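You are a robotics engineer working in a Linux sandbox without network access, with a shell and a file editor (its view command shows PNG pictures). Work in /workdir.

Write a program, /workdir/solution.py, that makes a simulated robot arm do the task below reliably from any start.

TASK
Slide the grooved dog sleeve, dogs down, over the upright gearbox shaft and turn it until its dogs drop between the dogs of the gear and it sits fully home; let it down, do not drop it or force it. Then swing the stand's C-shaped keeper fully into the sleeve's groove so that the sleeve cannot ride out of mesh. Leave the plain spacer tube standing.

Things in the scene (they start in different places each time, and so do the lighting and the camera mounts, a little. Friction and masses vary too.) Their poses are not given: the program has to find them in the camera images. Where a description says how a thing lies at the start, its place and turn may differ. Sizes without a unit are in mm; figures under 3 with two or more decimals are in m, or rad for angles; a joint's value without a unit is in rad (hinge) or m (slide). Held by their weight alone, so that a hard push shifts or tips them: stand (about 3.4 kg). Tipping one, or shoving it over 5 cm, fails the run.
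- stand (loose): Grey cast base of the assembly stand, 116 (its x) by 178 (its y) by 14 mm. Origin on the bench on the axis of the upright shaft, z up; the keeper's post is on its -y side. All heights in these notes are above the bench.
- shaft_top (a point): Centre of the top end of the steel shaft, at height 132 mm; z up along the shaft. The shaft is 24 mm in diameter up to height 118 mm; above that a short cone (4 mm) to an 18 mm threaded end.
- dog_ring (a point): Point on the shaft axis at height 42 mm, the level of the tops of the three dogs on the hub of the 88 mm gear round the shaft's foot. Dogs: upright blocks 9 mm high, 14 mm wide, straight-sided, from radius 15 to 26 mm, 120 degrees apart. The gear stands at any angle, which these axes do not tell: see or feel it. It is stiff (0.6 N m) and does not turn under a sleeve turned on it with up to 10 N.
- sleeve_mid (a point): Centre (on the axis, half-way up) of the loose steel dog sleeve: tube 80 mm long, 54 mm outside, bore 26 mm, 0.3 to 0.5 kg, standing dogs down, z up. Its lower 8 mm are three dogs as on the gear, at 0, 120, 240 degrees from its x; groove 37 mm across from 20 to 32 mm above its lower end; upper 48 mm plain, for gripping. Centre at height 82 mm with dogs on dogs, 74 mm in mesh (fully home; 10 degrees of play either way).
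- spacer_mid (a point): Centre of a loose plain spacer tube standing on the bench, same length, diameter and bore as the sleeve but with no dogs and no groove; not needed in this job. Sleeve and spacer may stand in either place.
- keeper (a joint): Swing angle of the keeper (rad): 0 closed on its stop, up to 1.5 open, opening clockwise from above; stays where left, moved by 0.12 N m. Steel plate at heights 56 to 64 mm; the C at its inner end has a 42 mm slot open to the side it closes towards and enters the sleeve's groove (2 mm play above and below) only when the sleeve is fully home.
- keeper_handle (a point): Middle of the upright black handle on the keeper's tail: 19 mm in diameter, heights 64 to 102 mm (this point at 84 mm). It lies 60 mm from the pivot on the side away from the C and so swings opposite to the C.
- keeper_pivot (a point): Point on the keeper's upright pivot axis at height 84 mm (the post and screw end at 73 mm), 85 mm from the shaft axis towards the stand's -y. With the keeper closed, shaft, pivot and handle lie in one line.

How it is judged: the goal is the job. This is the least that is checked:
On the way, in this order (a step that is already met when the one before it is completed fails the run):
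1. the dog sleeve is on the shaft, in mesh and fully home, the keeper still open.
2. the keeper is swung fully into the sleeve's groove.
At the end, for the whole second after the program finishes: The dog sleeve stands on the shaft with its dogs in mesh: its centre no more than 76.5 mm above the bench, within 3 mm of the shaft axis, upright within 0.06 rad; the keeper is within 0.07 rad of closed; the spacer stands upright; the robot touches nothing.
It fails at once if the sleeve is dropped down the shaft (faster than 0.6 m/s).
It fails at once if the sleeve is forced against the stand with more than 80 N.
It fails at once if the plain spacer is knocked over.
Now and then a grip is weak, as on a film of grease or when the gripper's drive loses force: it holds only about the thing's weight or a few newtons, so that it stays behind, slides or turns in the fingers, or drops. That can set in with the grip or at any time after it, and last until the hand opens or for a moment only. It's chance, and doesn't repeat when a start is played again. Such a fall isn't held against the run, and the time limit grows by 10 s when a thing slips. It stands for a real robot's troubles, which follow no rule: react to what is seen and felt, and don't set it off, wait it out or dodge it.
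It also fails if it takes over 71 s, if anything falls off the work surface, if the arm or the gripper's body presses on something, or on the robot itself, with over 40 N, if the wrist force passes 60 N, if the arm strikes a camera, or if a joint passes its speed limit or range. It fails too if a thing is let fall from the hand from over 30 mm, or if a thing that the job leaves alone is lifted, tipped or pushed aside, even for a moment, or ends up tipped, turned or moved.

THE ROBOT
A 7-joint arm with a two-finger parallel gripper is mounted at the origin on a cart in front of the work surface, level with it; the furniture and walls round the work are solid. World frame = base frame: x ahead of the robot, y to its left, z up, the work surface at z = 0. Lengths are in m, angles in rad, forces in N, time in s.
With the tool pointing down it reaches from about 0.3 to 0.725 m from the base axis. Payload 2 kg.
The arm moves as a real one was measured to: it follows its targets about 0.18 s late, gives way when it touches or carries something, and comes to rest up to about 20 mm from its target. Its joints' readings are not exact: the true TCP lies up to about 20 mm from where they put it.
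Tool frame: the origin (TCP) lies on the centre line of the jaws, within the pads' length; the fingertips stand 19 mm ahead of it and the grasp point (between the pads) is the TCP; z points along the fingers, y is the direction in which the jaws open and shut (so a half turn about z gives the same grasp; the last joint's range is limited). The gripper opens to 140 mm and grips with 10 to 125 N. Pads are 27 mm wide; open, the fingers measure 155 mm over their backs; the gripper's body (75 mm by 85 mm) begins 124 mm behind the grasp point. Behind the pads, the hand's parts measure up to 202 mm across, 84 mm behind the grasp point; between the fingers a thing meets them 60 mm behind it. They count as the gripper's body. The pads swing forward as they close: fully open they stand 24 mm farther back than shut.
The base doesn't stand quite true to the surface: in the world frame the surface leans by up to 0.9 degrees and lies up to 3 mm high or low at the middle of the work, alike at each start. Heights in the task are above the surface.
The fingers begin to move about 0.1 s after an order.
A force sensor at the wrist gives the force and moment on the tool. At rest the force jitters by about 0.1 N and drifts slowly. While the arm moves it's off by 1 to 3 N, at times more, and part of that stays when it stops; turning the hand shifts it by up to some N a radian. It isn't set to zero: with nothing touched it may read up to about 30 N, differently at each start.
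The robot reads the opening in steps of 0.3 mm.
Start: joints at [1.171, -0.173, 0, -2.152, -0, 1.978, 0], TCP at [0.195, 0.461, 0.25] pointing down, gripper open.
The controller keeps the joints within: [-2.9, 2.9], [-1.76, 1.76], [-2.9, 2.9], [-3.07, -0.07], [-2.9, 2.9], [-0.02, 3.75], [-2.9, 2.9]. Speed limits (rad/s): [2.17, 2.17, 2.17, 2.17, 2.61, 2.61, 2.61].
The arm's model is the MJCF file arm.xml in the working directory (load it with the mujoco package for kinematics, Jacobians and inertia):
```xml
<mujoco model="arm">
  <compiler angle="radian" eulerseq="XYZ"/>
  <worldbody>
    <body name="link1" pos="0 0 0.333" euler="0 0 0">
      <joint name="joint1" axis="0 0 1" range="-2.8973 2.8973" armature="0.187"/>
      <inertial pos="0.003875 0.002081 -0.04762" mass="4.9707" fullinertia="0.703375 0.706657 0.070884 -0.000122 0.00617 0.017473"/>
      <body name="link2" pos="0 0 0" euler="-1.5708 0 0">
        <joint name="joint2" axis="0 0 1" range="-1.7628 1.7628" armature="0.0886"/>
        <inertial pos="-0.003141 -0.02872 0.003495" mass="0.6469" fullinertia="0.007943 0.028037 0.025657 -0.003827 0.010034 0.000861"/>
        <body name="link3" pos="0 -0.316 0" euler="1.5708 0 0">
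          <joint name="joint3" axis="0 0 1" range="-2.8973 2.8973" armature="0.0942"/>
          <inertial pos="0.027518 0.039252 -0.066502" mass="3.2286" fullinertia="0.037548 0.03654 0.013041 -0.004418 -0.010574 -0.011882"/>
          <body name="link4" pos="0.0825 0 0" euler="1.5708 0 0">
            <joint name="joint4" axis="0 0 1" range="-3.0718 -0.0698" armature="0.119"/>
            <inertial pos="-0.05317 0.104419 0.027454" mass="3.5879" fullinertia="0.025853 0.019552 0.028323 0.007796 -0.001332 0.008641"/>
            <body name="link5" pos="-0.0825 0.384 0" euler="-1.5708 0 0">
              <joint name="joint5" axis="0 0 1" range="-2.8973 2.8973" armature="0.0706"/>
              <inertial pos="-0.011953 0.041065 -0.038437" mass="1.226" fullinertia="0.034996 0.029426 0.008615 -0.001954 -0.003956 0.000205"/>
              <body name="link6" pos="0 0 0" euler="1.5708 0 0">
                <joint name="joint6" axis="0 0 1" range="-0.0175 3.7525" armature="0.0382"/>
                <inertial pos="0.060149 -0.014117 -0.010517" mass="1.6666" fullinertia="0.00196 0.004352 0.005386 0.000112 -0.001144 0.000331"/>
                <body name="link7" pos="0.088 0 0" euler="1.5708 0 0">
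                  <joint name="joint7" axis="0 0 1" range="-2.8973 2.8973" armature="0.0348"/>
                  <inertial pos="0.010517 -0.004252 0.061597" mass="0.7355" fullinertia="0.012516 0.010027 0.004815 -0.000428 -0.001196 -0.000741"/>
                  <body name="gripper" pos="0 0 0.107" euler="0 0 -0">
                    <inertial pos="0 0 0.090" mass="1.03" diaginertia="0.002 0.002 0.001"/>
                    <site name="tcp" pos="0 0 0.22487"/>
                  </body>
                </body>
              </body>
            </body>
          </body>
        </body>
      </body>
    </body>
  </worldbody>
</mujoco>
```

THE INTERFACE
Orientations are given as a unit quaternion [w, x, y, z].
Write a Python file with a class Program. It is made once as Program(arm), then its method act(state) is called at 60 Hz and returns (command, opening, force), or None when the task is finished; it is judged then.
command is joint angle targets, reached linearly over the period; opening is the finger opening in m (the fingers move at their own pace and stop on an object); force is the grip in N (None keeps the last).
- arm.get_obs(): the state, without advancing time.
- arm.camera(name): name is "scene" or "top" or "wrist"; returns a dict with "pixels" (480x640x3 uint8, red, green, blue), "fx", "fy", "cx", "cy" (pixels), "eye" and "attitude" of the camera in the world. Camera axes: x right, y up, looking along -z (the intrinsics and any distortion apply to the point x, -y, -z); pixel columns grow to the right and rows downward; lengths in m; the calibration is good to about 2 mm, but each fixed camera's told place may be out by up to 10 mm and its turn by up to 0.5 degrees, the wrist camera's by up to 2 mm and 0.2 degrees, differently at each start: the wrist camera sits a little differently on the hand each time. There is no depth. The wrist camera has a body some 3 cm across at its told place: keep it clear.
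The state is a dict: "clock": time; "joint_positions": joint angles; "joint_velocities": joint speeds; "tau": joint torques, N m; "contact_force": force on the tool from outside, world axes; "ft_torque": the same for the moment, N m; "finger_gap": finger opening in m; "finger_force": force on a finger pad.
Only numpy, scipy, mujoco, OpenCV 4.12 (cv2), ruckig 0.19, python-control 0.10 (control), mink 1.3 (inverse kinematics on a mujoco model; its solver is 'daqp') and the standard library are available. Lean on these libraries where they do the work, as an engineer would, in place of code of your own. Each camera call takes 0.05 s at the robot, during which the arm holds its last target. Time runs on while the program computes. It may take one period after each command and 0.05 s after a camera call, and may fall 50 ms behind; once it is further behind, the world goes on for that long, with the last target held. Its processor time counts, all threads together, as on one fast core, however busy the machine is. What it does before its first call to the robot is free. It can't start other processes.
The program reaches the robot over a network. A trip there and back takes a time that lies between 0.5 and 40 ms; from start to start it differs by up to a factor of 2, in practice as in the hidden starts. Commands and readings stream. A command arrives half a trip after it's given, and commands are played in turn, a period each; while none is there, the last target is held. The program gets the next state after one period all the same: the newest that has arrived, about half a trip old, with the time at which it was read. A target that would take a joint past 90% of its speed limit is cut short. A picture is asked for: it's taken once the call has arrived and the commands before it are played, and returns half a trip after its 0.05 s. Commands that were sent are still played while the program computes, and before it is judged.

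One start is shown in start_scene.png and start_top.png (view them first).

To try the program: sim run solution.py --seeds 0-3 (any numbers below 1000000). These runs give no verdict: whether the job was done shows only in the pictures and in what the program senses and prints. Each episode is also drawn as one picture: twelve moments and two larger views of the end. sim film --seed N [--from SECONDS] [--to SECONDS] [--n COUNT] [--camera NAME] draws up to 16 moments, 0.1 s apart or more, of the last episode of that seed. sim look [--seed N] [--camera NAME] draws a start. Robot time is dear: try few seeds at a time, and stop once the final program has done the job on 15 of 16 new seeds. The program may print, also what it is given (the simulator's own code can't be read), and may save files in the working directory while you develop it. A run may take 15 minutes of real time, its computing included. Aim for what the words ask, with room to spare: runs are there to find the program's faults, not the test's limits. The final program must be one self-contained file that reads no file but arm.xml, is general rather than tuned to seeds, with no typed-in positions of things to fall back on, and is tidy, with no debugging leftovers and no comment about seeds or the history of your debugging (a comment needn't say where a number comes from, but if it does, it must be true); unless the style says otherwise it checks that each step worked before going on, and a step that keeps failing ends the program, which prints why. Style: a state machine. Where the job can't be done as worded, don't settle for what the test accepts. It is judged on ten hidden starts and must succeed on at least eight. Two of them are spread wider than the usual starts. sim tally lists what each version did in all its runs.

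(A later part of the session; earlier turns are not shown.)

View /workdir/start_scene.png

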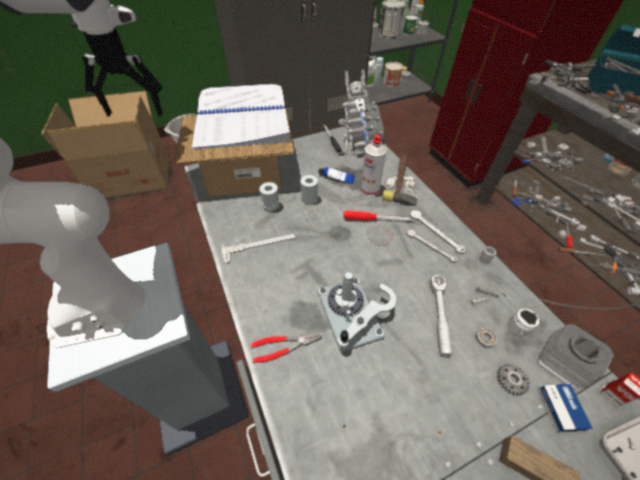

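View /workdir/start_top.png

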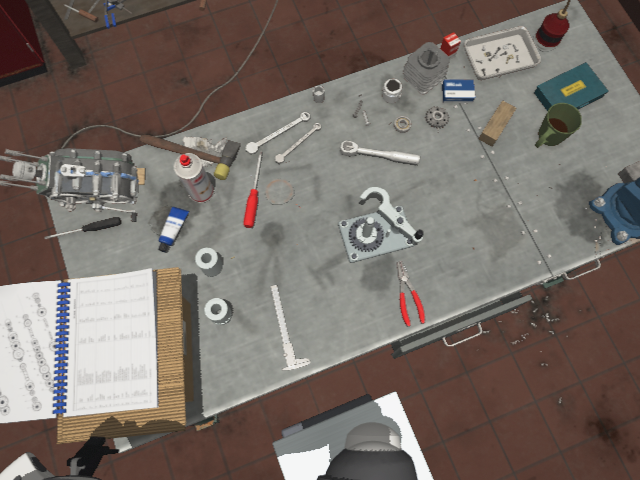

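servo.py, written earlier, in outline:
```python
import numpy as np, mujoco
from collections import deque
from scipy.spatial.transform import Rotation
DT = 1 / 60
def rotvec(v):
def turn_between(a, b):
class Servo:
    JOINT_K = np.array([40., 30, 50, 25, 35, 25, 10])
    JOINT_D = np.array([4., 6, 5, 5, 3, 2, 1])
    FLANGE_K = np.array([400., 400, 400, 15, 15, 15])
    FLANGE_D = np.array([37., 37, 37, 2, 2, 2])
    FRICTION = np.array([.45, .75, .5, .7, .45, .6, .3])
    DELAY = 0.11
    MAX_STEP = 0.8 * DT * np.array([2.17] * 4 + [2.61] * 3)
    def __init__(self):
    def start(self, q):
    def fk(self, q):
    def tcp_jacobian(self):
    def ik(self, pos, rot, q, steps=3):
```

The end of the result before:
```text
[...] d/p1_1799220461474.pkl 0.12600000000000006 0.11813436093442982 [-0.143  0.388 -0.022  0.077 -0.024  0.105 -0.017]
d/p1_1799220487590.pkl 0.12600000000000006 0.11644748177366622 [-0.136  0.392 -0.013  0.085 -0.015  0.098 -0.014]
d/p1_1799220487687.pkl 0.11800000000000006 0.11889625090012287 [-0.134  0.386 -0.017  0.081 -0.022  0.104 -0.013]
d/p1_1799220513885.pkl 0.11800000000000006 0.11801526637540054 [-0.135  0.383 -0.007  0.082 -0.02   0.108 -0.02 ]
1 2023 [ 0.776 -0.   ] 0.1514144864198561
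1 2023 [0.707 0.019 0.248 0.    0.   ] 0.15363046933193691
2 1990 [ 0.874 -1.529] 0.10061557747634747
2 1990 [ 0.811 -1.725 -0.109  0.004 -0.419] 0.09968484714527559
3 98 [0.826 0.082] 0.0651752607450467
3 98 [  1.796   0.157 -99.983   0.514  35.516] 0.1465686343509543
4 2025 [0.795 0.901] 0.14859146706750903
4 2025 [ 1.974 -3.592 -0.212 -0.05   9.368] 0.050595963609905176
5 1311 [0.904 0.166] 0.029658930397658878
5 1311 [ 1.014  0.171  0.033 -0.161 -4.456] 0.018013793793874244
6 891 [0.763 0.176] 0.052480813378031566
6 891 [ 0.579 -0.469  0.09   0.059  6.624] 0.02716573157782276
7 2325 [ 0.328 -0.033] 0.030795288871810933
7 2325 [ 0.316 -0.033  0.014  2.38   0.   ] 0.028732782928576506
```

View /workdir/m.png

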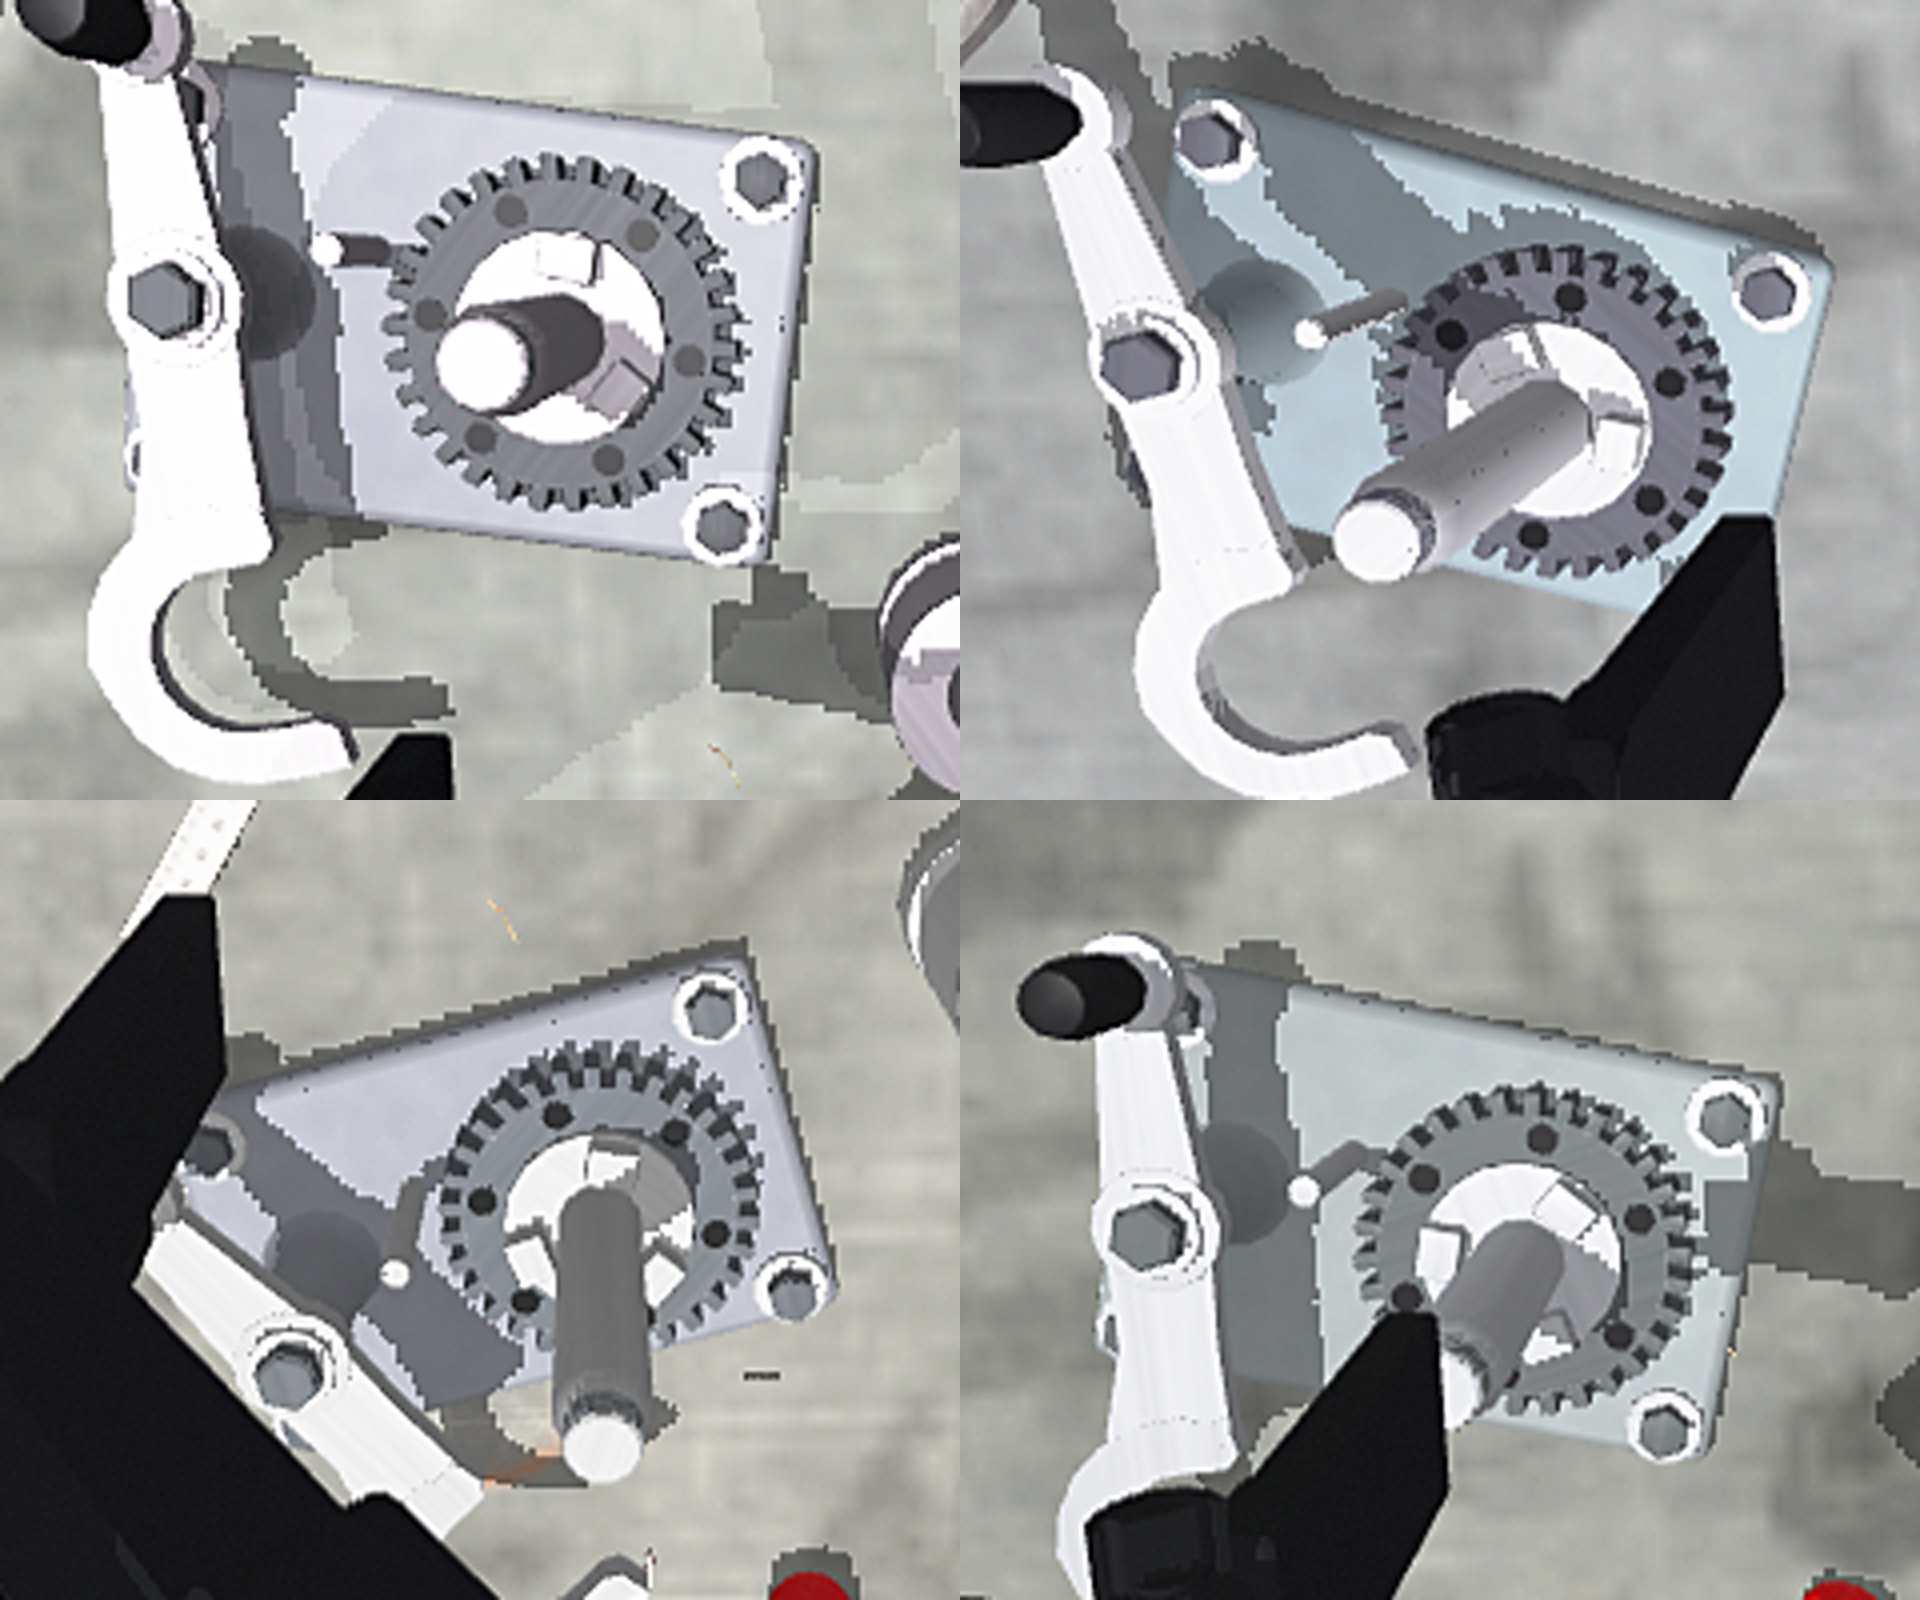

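```bash
cd /workdir; cat > vision.py <<'E'
import cv2, numpy as np
from scipy.spatial.transform import Rotation
from servo import rotvec, turn_between
#BEGIN
UP = np.array([0., 0., 1.])


def unit(v):
    return v / np.maximum(np.linalg.norm(v, axis=-1, keepdims=True), 1e-12)


def yawed(angle):
    return rotvec([0, 0, angle])


class Edges:
    """Points on a thing's edges, each with its tangent and with the sign of the step in
    brightness: 1 for brighter inside, -1 for darker inside, 0 for either."""

    def __init__(self, points, tangents, signs):
        self.points, self.tangents, self.signs = points, tangents, signs

    def __add__(self, other):
        return Edges(np.vstack([self.points, other.points]), np.vstack([self.tangents, other.tangents]),
                     np.r_[self.signs, other.signs])

    def placed(self, pos, rot):
        return Edges(pos + self.points @ rot.T, self.tangents @ rot.T, self.signs)

    def only(self, keep):
        return Edges(self.points[keep], self.tangents[keep], self.signs[keep])


def circle(centre_mm, radius_mm, sign, count, start=0., span=2 * np.pi):
    a = start + (np.arange(count) + 0.5) * span / count
    radial = np.c_[np.cos(a), np.sin(a), 0 * a]
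    return Edges((np.array(centre_mm) + radius_mm * radial) / 1000, np.cross(UP, radial), np.full(count, sign))


def line(a_mm, b_mm, count):
    points = np.linspace(a_mm, b_mm, count) / 1000
    return Edges(points, np.tile(unit(points[-1] - points[0]), (count, 1)), np.zeros(count))


def sample(image, uv):
    flat = uv.reshape(-1, uv.shape[-2], 2).astype(np.float32)
    values = cv2.remap(image, flat, None, cv2.INTER_LINEAR, borderMode=cv2.BORDER_REPLICATE)
    return values.reshape(uv.shape[:-1] + image.shape[2:])


def edge_field(grey):
    """Brightness gradient, scaled to about 1 on any clear edge, in light or in shadow."""
    log = np.log(cv2.GaussianBlur(grey, (0, 0), 0.8) + 15)
    gx, gy = cv2.Sobel(log, cv2.CV_32F, 1, 0, scale=1 / 8), cv2.Sobel(log, cv2.CV_32F, 0, 1, scale=1 / 8)
    size = np.sqrt(gx * gx + gy * gy + 0.025 ** 2)
    return cv2.merge([gx / size, gy / size])


class View:
    """A picture and the camera that took it."""

    def __init__(self, shot):
        self.pixels = shot["pixels"]
        self.grey = cv2.cvtColor(self.pixels, cv2.COLOR_RGB2GRAY).astype(np.float32)
        self.field = edge_field(self.grey)
        self.eye = np.array(shot["eye"])
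        self.rot = Rotation.from_quat(shot["attitude"], scalar_first=True).as_matrix() * [1, -1, -1]
        self.focal = np.array([shot["fx"], shot["fy"]])
        self.centre = np.array([shot["cx"], shot["cy"]])
        # The black fingers reach in from the bottom of the picture.
        dark = cv2.morphologyEx((self.grey < 42).astype(np.uint8), cv2.MORPH_OPEN, np.ones((5, 5), np.uint8))
        _, labels = cv2.connectedComponents(dark)
        fingers = np.isin(labels, labels[-1][labels[-1] > 0]).astype(np.uint8)
        fingers[:int(self.centre[1]) + 15] = 0
        self.clear = np.pad(1 - cv2.dilate(fingers, np.ones((7, 7), np.uint8))[2:-2, 2:-2], 2).astype(np.float32)

    def project(self, points):
        local = (points - self.eye) @ self.rot
        return self.centre + self.focal * local[..., :2] / np.maximum(local[..., 2:], 1e-3)

    def trace(self, points, tangents):
        """Where edge points fall in the picture, and their outward normals there."""
        uv = self.project(points)
        along = unit(self.project(points + 1e-4 * tangents) - uv)
        return uv, np.stack([-along[..., 1], along[..., 0]], -1)

    def agreement(self, points, tangents, signs):
        """For each edge point, how well the picture shows it (up to 1), and whether it is in sight."""
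        uv, normal = self.trace(points, tangents)
        field = sample(self.field, uv)
        across = -(field * normal).sum(-1)
        either = 2 * across ** 2 - (field ** 2).sum(-1)
        return np.where(signs == 0, either, signs * across * np.abs(across)), sample(self.clear, uv)

    def support(self, edges):
        value, seen = self.agreement(edges.points, edges.tangents, edges.signs)
        return (value * seen).sum() / max(seen.sum(), 0.6 * len(seen))

    def offsets(self, edges, reach):
        """Distance in pixels, along each normal, to the picture's edge, and a weight for it."""
        uv, normal = self.trace(edges.points, edges.tangents)
        steps = np.arange(-reach - 1, reach + 1.01, 0.5)
        profile = sample(self.grey, uv[:, None] + steps[:, None] * normal[:, None])
        drop = profile[:, :-2] - profile[:, 2:]
        drop = np.where(edges.signs[:, None] == 0, np.abs(drop), drop * edges.signs[:, None])
        at = steps[1:-1]
        peak = (drop[:, 1:-1] >= drop[:, :-2]) & (drop[:, 1:-1] >= drop[:, 2:])
        merit = peak * np.sqrt(np.maximum(drop[:, 1:-1], 0)) * np.exp(-0.5 * (at[1:-1] / reach) ** 2)
        best, rows = merit.argmax(1) + 1, np.arange(len(uv))
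        a, b, c = drop[rows, best - 1], drop[rows, best], drop[rows, best + 1]
        offset = at[best] + 0.5 * np.clip(0.5 * (c - a) / np.maximum(2 * b - a - c, 1e-3), -1, 1)
        weight = np.clip((b - 3) / 12, 0, 1) * (merit.max(1) > 0) * (sample(self.clear, uv) > 0.9)
        return uv, normal, offset, weight

    def fit(self, shape, pos, rot, tilt_sd=0.0, reaches=(4, 3, 2, 1.5, 1.5), shift_sd=0.02):
        """Refine a pose so that the edges shape(eye in the thing's frame) lie on the picture's edges."""
        pos0, rot0 = pos, rot
        prior = 0.5 / np.array([shift_sd] * 3 + [max(tilt_sd, 1e-5)] * 2 + [0.1])
        for reach in reaches:
            edges = shape(rot.T @ (self.eye - pos)).placed(pos, rot)
            uv, normal, offset, weight = self.offsets(edges, reach)
            moves = [np.broadcast_to(axis, edges.points.shape) for axis in np.eye(3)]
            moves += [np.cross(axis, edges.points - pos) for axis in np.eye(3)]
            jac = np.array([((self.project(edges.points + 1e-5 * m) - uv) * normal).sum(1) for m in moves]).T / 1e-5
            moved, step = np.r_[pos - pos0, turn_between(rot0, rot)], np.zeros(6)
            for scale in (reach, reach / 2, reach / 3):
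                w = weight / (1 + ((offset - jac @ step) / scale) ** 2) ** 2
                step = np.linalg.solve(jac.T @ (w[:, None] * jac) + np.diag(prior ** 2),
                                       jac.T @ (w * offset) - prior ** 2 * moved)
            pos, rot = pos + step[:3], rotvec(step[3:]) @ rot
        return pos, rot, self.support(shape(rot.T @ (self.eye - pos)).placed(pos, rot))

    def ring_centres(self, height, rings, count):
        """Best places on a level plane for concentric rings, given as (radius, kind, weight)."""
        cell = 0.002
        xs, ys = np.arange(0.22, 0.84, cell), np.arange(-0.46, 0.5, cell)
        grid = np.stack([*np.meshgrid(xs, ys), np.full((len(ys), len(xs)), height)], -1)
        uv = self.project(grid)
        gx, gy = cv2.split(edge_field(sample(self.grey, uv)) * sample(self.clear, uv)[..., None])
        span = np.arange(-24, 25) * cell
        dx, dy = np.meshgrid(span, span)
        r, a = np.hypot(dx, dy), np.arctan2(dy, dx)
        kernels = np.zeros((4,) + r.shape, np.float32)
        for radius, kind, weight in rings:
            band = np.exp(-0.5 * ((r - radius) / 0.0013) ** 2)
            band *= weight / band.sum()
            if kind == "step":
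                kernels[:2] -= band * [np.cos(a), np.sin(a)]
            else:
                kernels[2:] += band * [np.cos(2 * a), np.sin(2 * a)]
        fields = gx, gy, gx * gx - gy * gy, 2 * gx * gy
        score = sum(cv2.filter2D(f, -1, k) for f, k in zip(fields, kernels))
        centres = []
        for _ in range(count):
            _, _, _, (col, row) = cv2.minMaxLoc(score)
            centres.append(grid[row, col])
            cv2.circle(score, (col, row), 12, -9, -1)
        return centres


def behind_cylinder(points, eye, centre, radius, top):
    """Which points an upright cylinder hides from the eye."""
    rise = np.clip((top - points[:, 2]) / (eye[2] - points[:, 2]), 0, 1)
    ray, rel = eye[:2] - points[:, :2], np.asarray(centre) - points[:, :2]
    t = np.clip((rel * ray).sum(1) / np.maximum((ray * ray).sum(1), 1e-12), 0, rise)
    return (rise > 0) & (np.linalg.norm(rel - t[:, None] * ray, axis=1) < radius)


G = dict(hub_r=26.5, hub_z=33, bx=45, by0=45, by1=-107, wr=10, wz=16, hr=6.3, hz=22, pr=7.7, tr=9, pinx=-15, piny=-48, pinz=60)


def stand_parts(G):
    P = dict(hub=circle((0, 0, G['hub_z']), G['hub_r'], 1, 48), top=circle((0, 0, 132), G['tr'], 1, 32), pivot=circle((0, -85, 73), G['pr'], -1, 24))
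    for i, (x, y) in enumerate([(G['bx'], G['by0']), (-G['bx'], G['by0']), (G['bx'], G['by1']), (-G['bx'], G['by1'])]):
        P[f'w{i}'] = circle((x, y, G['wz']), G['wr'], 1, 18)
        P[f'h{i}'] = circle((x, y, G['hz']), G['hr'], -1, 12)
    return P


STAND = sum(list(stand_parts(G).values())[1:], stand_parts(G)['hub'])
TUBE_TOP = circle((0, 0, 0), 27, 0, 60) + circle((0, 0, 0), 13, 0, 36)


def stand_shape(eye):
    return STAND.only(~behind_cylinder(STAND.points, eye, (0, 0), 0.013, 0.125))


def tube_shape(eye):
    return TUBE_TOP


def find_tubes(view):
    rings = [(0.027, "step", 0.5), (0.027, "line", 1), (0.013, "step", -0.5), (0.013, "line", 1)]
    return sorted((view.fit(tube_shape, c, np.eye(3)) for c in view.ring_centres(0.08, rings, 5)), key=lambda f: -f[2])


def find_stand(view):
    rings = [(0.0265, "step", 1), (0.0265, "line", 0.5), (0.041, "line", -0.7)]
    turns = Rotation.from_rotvec(np.arange(0, 2 * np.pi, 0.025)[:, None] * UP).as_matrix().transpose(0, 2, 1)
    fits = []
    for centre in view.ring_centres(0.033, rings, 4):
        best = (-1,)
        for depth in (-0.016, -0.008, 0, 0.008, 0.016):
            pos = centre - 0.033 * UP + depth * unit(centre - view.eye)
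            value, seen = view.agreement(pos + STAND.points @ turns, STAND.tangents @ turns, STAND.signs)
            score = (value * seen).sum(1)
            if score.max() > best[0] or len(best) == 1:
                best = score.max(), pos, turns[score.argmax()].T
        fits.append(view.fit(stand_shape, *best[1:], tilt_sd=0.01))
    return sorted(fits, key=lambda f: -f[2])
E
cat > t1.py <<'E'
import pickle,glob,time
from vision import *
np.set_printoptions(precision=4,suppress=True,linewidth=200)
def draw(v,edges,c,half=80,k=3):
    u=v.project(c);x,y=np.round(u).astype(int);im=cv2.getRectSubPix(np.ascontiguousarray(v.pixels[:,:,::-1]),(2*half+1,2*half+1),(float(x),float(y)))
    im=cv2.resize(im,None,fx=k,fy=k,interpolation=cv2.INTER_CUBIC)
    for p in v.project(edges.points): cv2.circle(im,tuple(np.round(((p-[x,y]+half+.5)*k-.5)*8).astype(int).tolist()),8,(0,0,255),-1,cv2.LINE_AA,3)
    return im
def tile(o,n,f='m.png'):
    o=o+[o[0]*0]*(-len(o)%n);cv2.imwrite(f,np.vstack([np.hstack(o[i:i+n]) for i in range(0,len(o),n)]))
if __name__=='__main__':
  o=[]
  for f in sorted(glob.glob('d/p[01]*')):
    log,pics=pickle.load(open(f,'rb'));print(f)
    for c in [c for c in pics if c['name']=='wrist'][:5]:
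        t=time.time();v=View(c);T=find_tubes(v);S=find_stand(v)
        print(' T',*[f'{p} {s:.2f}' for p,R,s in T[:3]],' S',S[0][0],Rotation.from_matrix(S[0][1]).as_rotvec(),f'{S[0][2]:.2f} {S[1][2]:.2f} {time.time()-t:.2f}s')
        p,R,s=S[0]
        if s>.25:o.append(draw(v,STAND.placed(p,R),p+R@[0,-.03,.04]))
  tile(o[:16],4)
E
python3 t1.py
```

View /workdir/m.png

```text
d/p0_1799220245140.pkl
 T [0.286  0.4667 0.0548] 0.19 [0.2426 0.4012 0.0748] 0.15 [0.2833 0.2553 0.0648] 0.15  S [ 0.3307  0.3493 -0.0185] [ 0.0198 -0.0092  2.5026] 0.15 0.14 0.40s
 T [0.4322 0.199  0.0785] 0.92 [ 0.535  -0.165   0.0439] 0.54 [0.6681 0.2364 0.089 ] 0.32  S [ 0.5321 -0.1583  0.0191] [-0.0054 -0.0078  1.2753] 0.38 0.23 0.39s
 T [0.4284 0.1965 0.0738] 0.99 [0.5317 0.0534 0.0834] 0.97 [0.679  0.2176 0.0644] 0.44  S [0.7434 0.1989 0.0016] [-0.0199 -0.0038 -0.601 ] 0.22 0.18 0.38s
 T [ 0.5235 -0.1746  0.054 ] 0.40 [ 0.5953 -0.2582  0.0738] 0.34 [ 0.4497 -0.2646  0.0475] 0.26  S [ 0.5272 -0.174   0.0094] [-0.0118 -0.0366 -0.2936] 0.49 0.12 0.38s
 T [0.5289 0.0544 0.0762] 0.97 [ 0.5281 -0.1749  0.0496] 0.41 [ 0.5828 -0.2613  0.0907] 0.33  S [ 0.529  -0.1734  0.006 ] [-0.0114 -0.0313 -0.2959] 0.52 0.19 0.31s
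d/p1_1799220458911.pkl
 T [0.4889 0.0093 0.0851] 0.97 [0.5959 0.0645 0.091 ] 0.96 [0.7543 0.2074 0.0389] 0.30  S [0.4961 0.002  0.0268] [-0.0033  0.0086  2.7101] 0.20 0.19 0.29s
 T [0.4832 0.0028 0.0802] 0.97 [0.5915 0.0574 0.0829] 0.95 [ 0.7411 -0.0917  0.1021] 0.40  S [ 0.6761 -0.0578  0.0071] [-0.0097 -0.0214  0.2671] 0.39 0.24 0.29s
 T [0.5914 0.061  0.0831] 0.94 [0.4833 0.006  0.0789] 0.94 [ 0.6714 -0.0541  0.0524] 0.41  S [ 0.7469  0.1961 -0.0025] [-0.0082  0.0323  2.8621] 0.23 0.19 0.30s
 T [0.5931 0.0652 0.0881] 0.97 [0.4863 0.0078 0.0797] 0.62 [ 0.6597 -0.0348  0.0736] 0.50  S [ 0.6183  0.0491 -0.0065] [0.0164 0.0074 0.0035] 0.21 0.19 0.29s
d/p1_1799220461474.pkl
 T [0.6035 0.1267 0.0906] 0.96 [0.4992 0.1768 0.0834] 0.95 [ 0.8365 -0.3458 -0.0032] 0.37  S [ 0.448  -0.2202  0.0216] [ 0.0027 -0.0097 -0.2629] 0.40 0.28 0.29s
 T [0.495  0.172  0.0748] 0.97 [0.5997 0.1197 0.0824] 0.96 [ 0.4454 -0.2387  0.0421] 0.52  S [ 0.4459 -0.2383  0.0088] [-0.0128 -0.0317 -0.2532] 0.44 0.25 0.30s
 T [0.4938 0.1748 0.0747] 0.98 [ 0.4479 -0.2381  0.0338] 0.62 [0.7459 0.2606 0.1012] 0.36  S [ 0.4487 -0.2368  0.0036] [-0.0122 -0.0312 -0.254 ] 0.42 0.21 0.29s
 T [0.4968 0.1759 0.0794] 0.98 [0.6017 0.1263 0.0878] 0.96 [ 0.4462 -0.1945  0.0768] 0.33  S [ 0.4515 -0.2288  0.0078] [ 0.0147 -0.0134 -2.9853] 0.35 0.18 0.29s
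d/p1_1799220487590.pkl
 T [0.4875 0.1443 0.0839] 0.98 [0.6077 0.0222 0.0906] 0.98 [ 0.5575 -0.2037  0.0425] 0.54  S [ 0.5599 -0.2047  0.0071] [ 0.005  -0.0368 -0.2876] 0.37 0.25 0.29s
 T [0.4819 0.1374 0.0788] 0.97 [0.6017 0.014  0.087 ] 0.95 [ 0.5503 -0.212   0.0435] 0.58  S [ 0.553  -0.2122  0.0067] [-0.0037 -0.03   -0.2887] 0.51 0.23 0.29s
 T [0.4818 0.1408 0.0762] 0.98 [0.603  0.0175 0.0847] 0.97 [ 0.5537 -0.21    0.0383] 0.55  S [ 0.5547 -0.2099  0.0047] [-0.0065 -0.0319 -0.2894] 0.49 0.20 0.29s
 T [0.4854 0.1428 0.0802] 0.98 [0.6059 0.0216 0.0888] 0.98 [0.7333 0.2102 0.0614] 0.32  S [0.6045 0.0229 0.0587] [ 0.0037 -0.0091 -1.524 ] 0.37 0.20 0.30s
d/p1_1799220487687.pkl
 T [0.6017 0.0946 0.0909] 0.96 [0.4401 0.166  0.0795] 0.94 [ 0.5632 -0.1208  0.06  ] 0.43  S [ 0.4522  0.1671 -0.0122] [-0.022  -0.0036  2.9532] 0.20 0.19 0.29s
 T [0.5975 0.087  0.0824] 0.96 [0.4349 0.1612 0.0714] 0.93 [ 0.5663 -0.1368  0.0351] 0.54  S [ 0.5647 -0.1363  0.0072] [-0.0097 -0.0354 -0.2074] 0.53 0.18 0.30s
 T [0.4333 0.1642 0.0712] 0.86 [0.597  0.0906 0.0831] 0.85 [ 0.565  -0.1324  0.0434] 0.53  S [ 0.5656 -0.1321  0.0079] [-0.0053 -0.0335 -0.2097] 0.36 0.17 0.29s
 T [0.5991 0.0954 0.087 ] 0.96 [0.436  0.1658 0.0744] 0.89 [0.4847 0.137  0.0598] 0.19  S [ 0.6242  0.1929 -0.002 ] [-0.0014  0.0117  2.937 ] 0.14 0.11 0.30s
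d/p1_1799220513885.pkl
 T [ 0.5548 -0.004   0.0873] 0.98 [0.7184 0.0868 0.0946] 0.96 [ 0.4762 -0.1164  0.0319] 0.48  S [ 0.4754 -0.1137  0.0037] [-0.0015 -0.0363 -0.1346] 0.41 0.27 0.29s
 T [ 0.5486 -0.0118  0.0848] 0.95 [0.7156 0.0791 0.0856] 0.95 [ 0.4697 -0.1216  0.0336] 0.53  S [ 0.4688 -0.1209  0.0042] [-0.003  -0.0337 -0.126 ] 0.45 0.22 0.29s
 T [0.7144 0.0828 0.0877] 0.95 [ 0.5503 -0.0081  0.0816] 0.91 [ 0.4699 -0.1198  0.0295] 0.60  S [ 0.4687 -0.1169  0.0092] [ 0.0125  0.0025 -0.1366] 0.33 0.21 0.29s
 T [ 0.5532 -0.0027  0.0859] 0.97 [0.7176 0.0886 0.0913] 0.92 [0.5867 0.0086 0.0995] 0.21  S [ 0.4337 -0.2607 -0.0123] [ 0.0137 -0.0279 -2.9349] 0.28 0.24 0.32s
```

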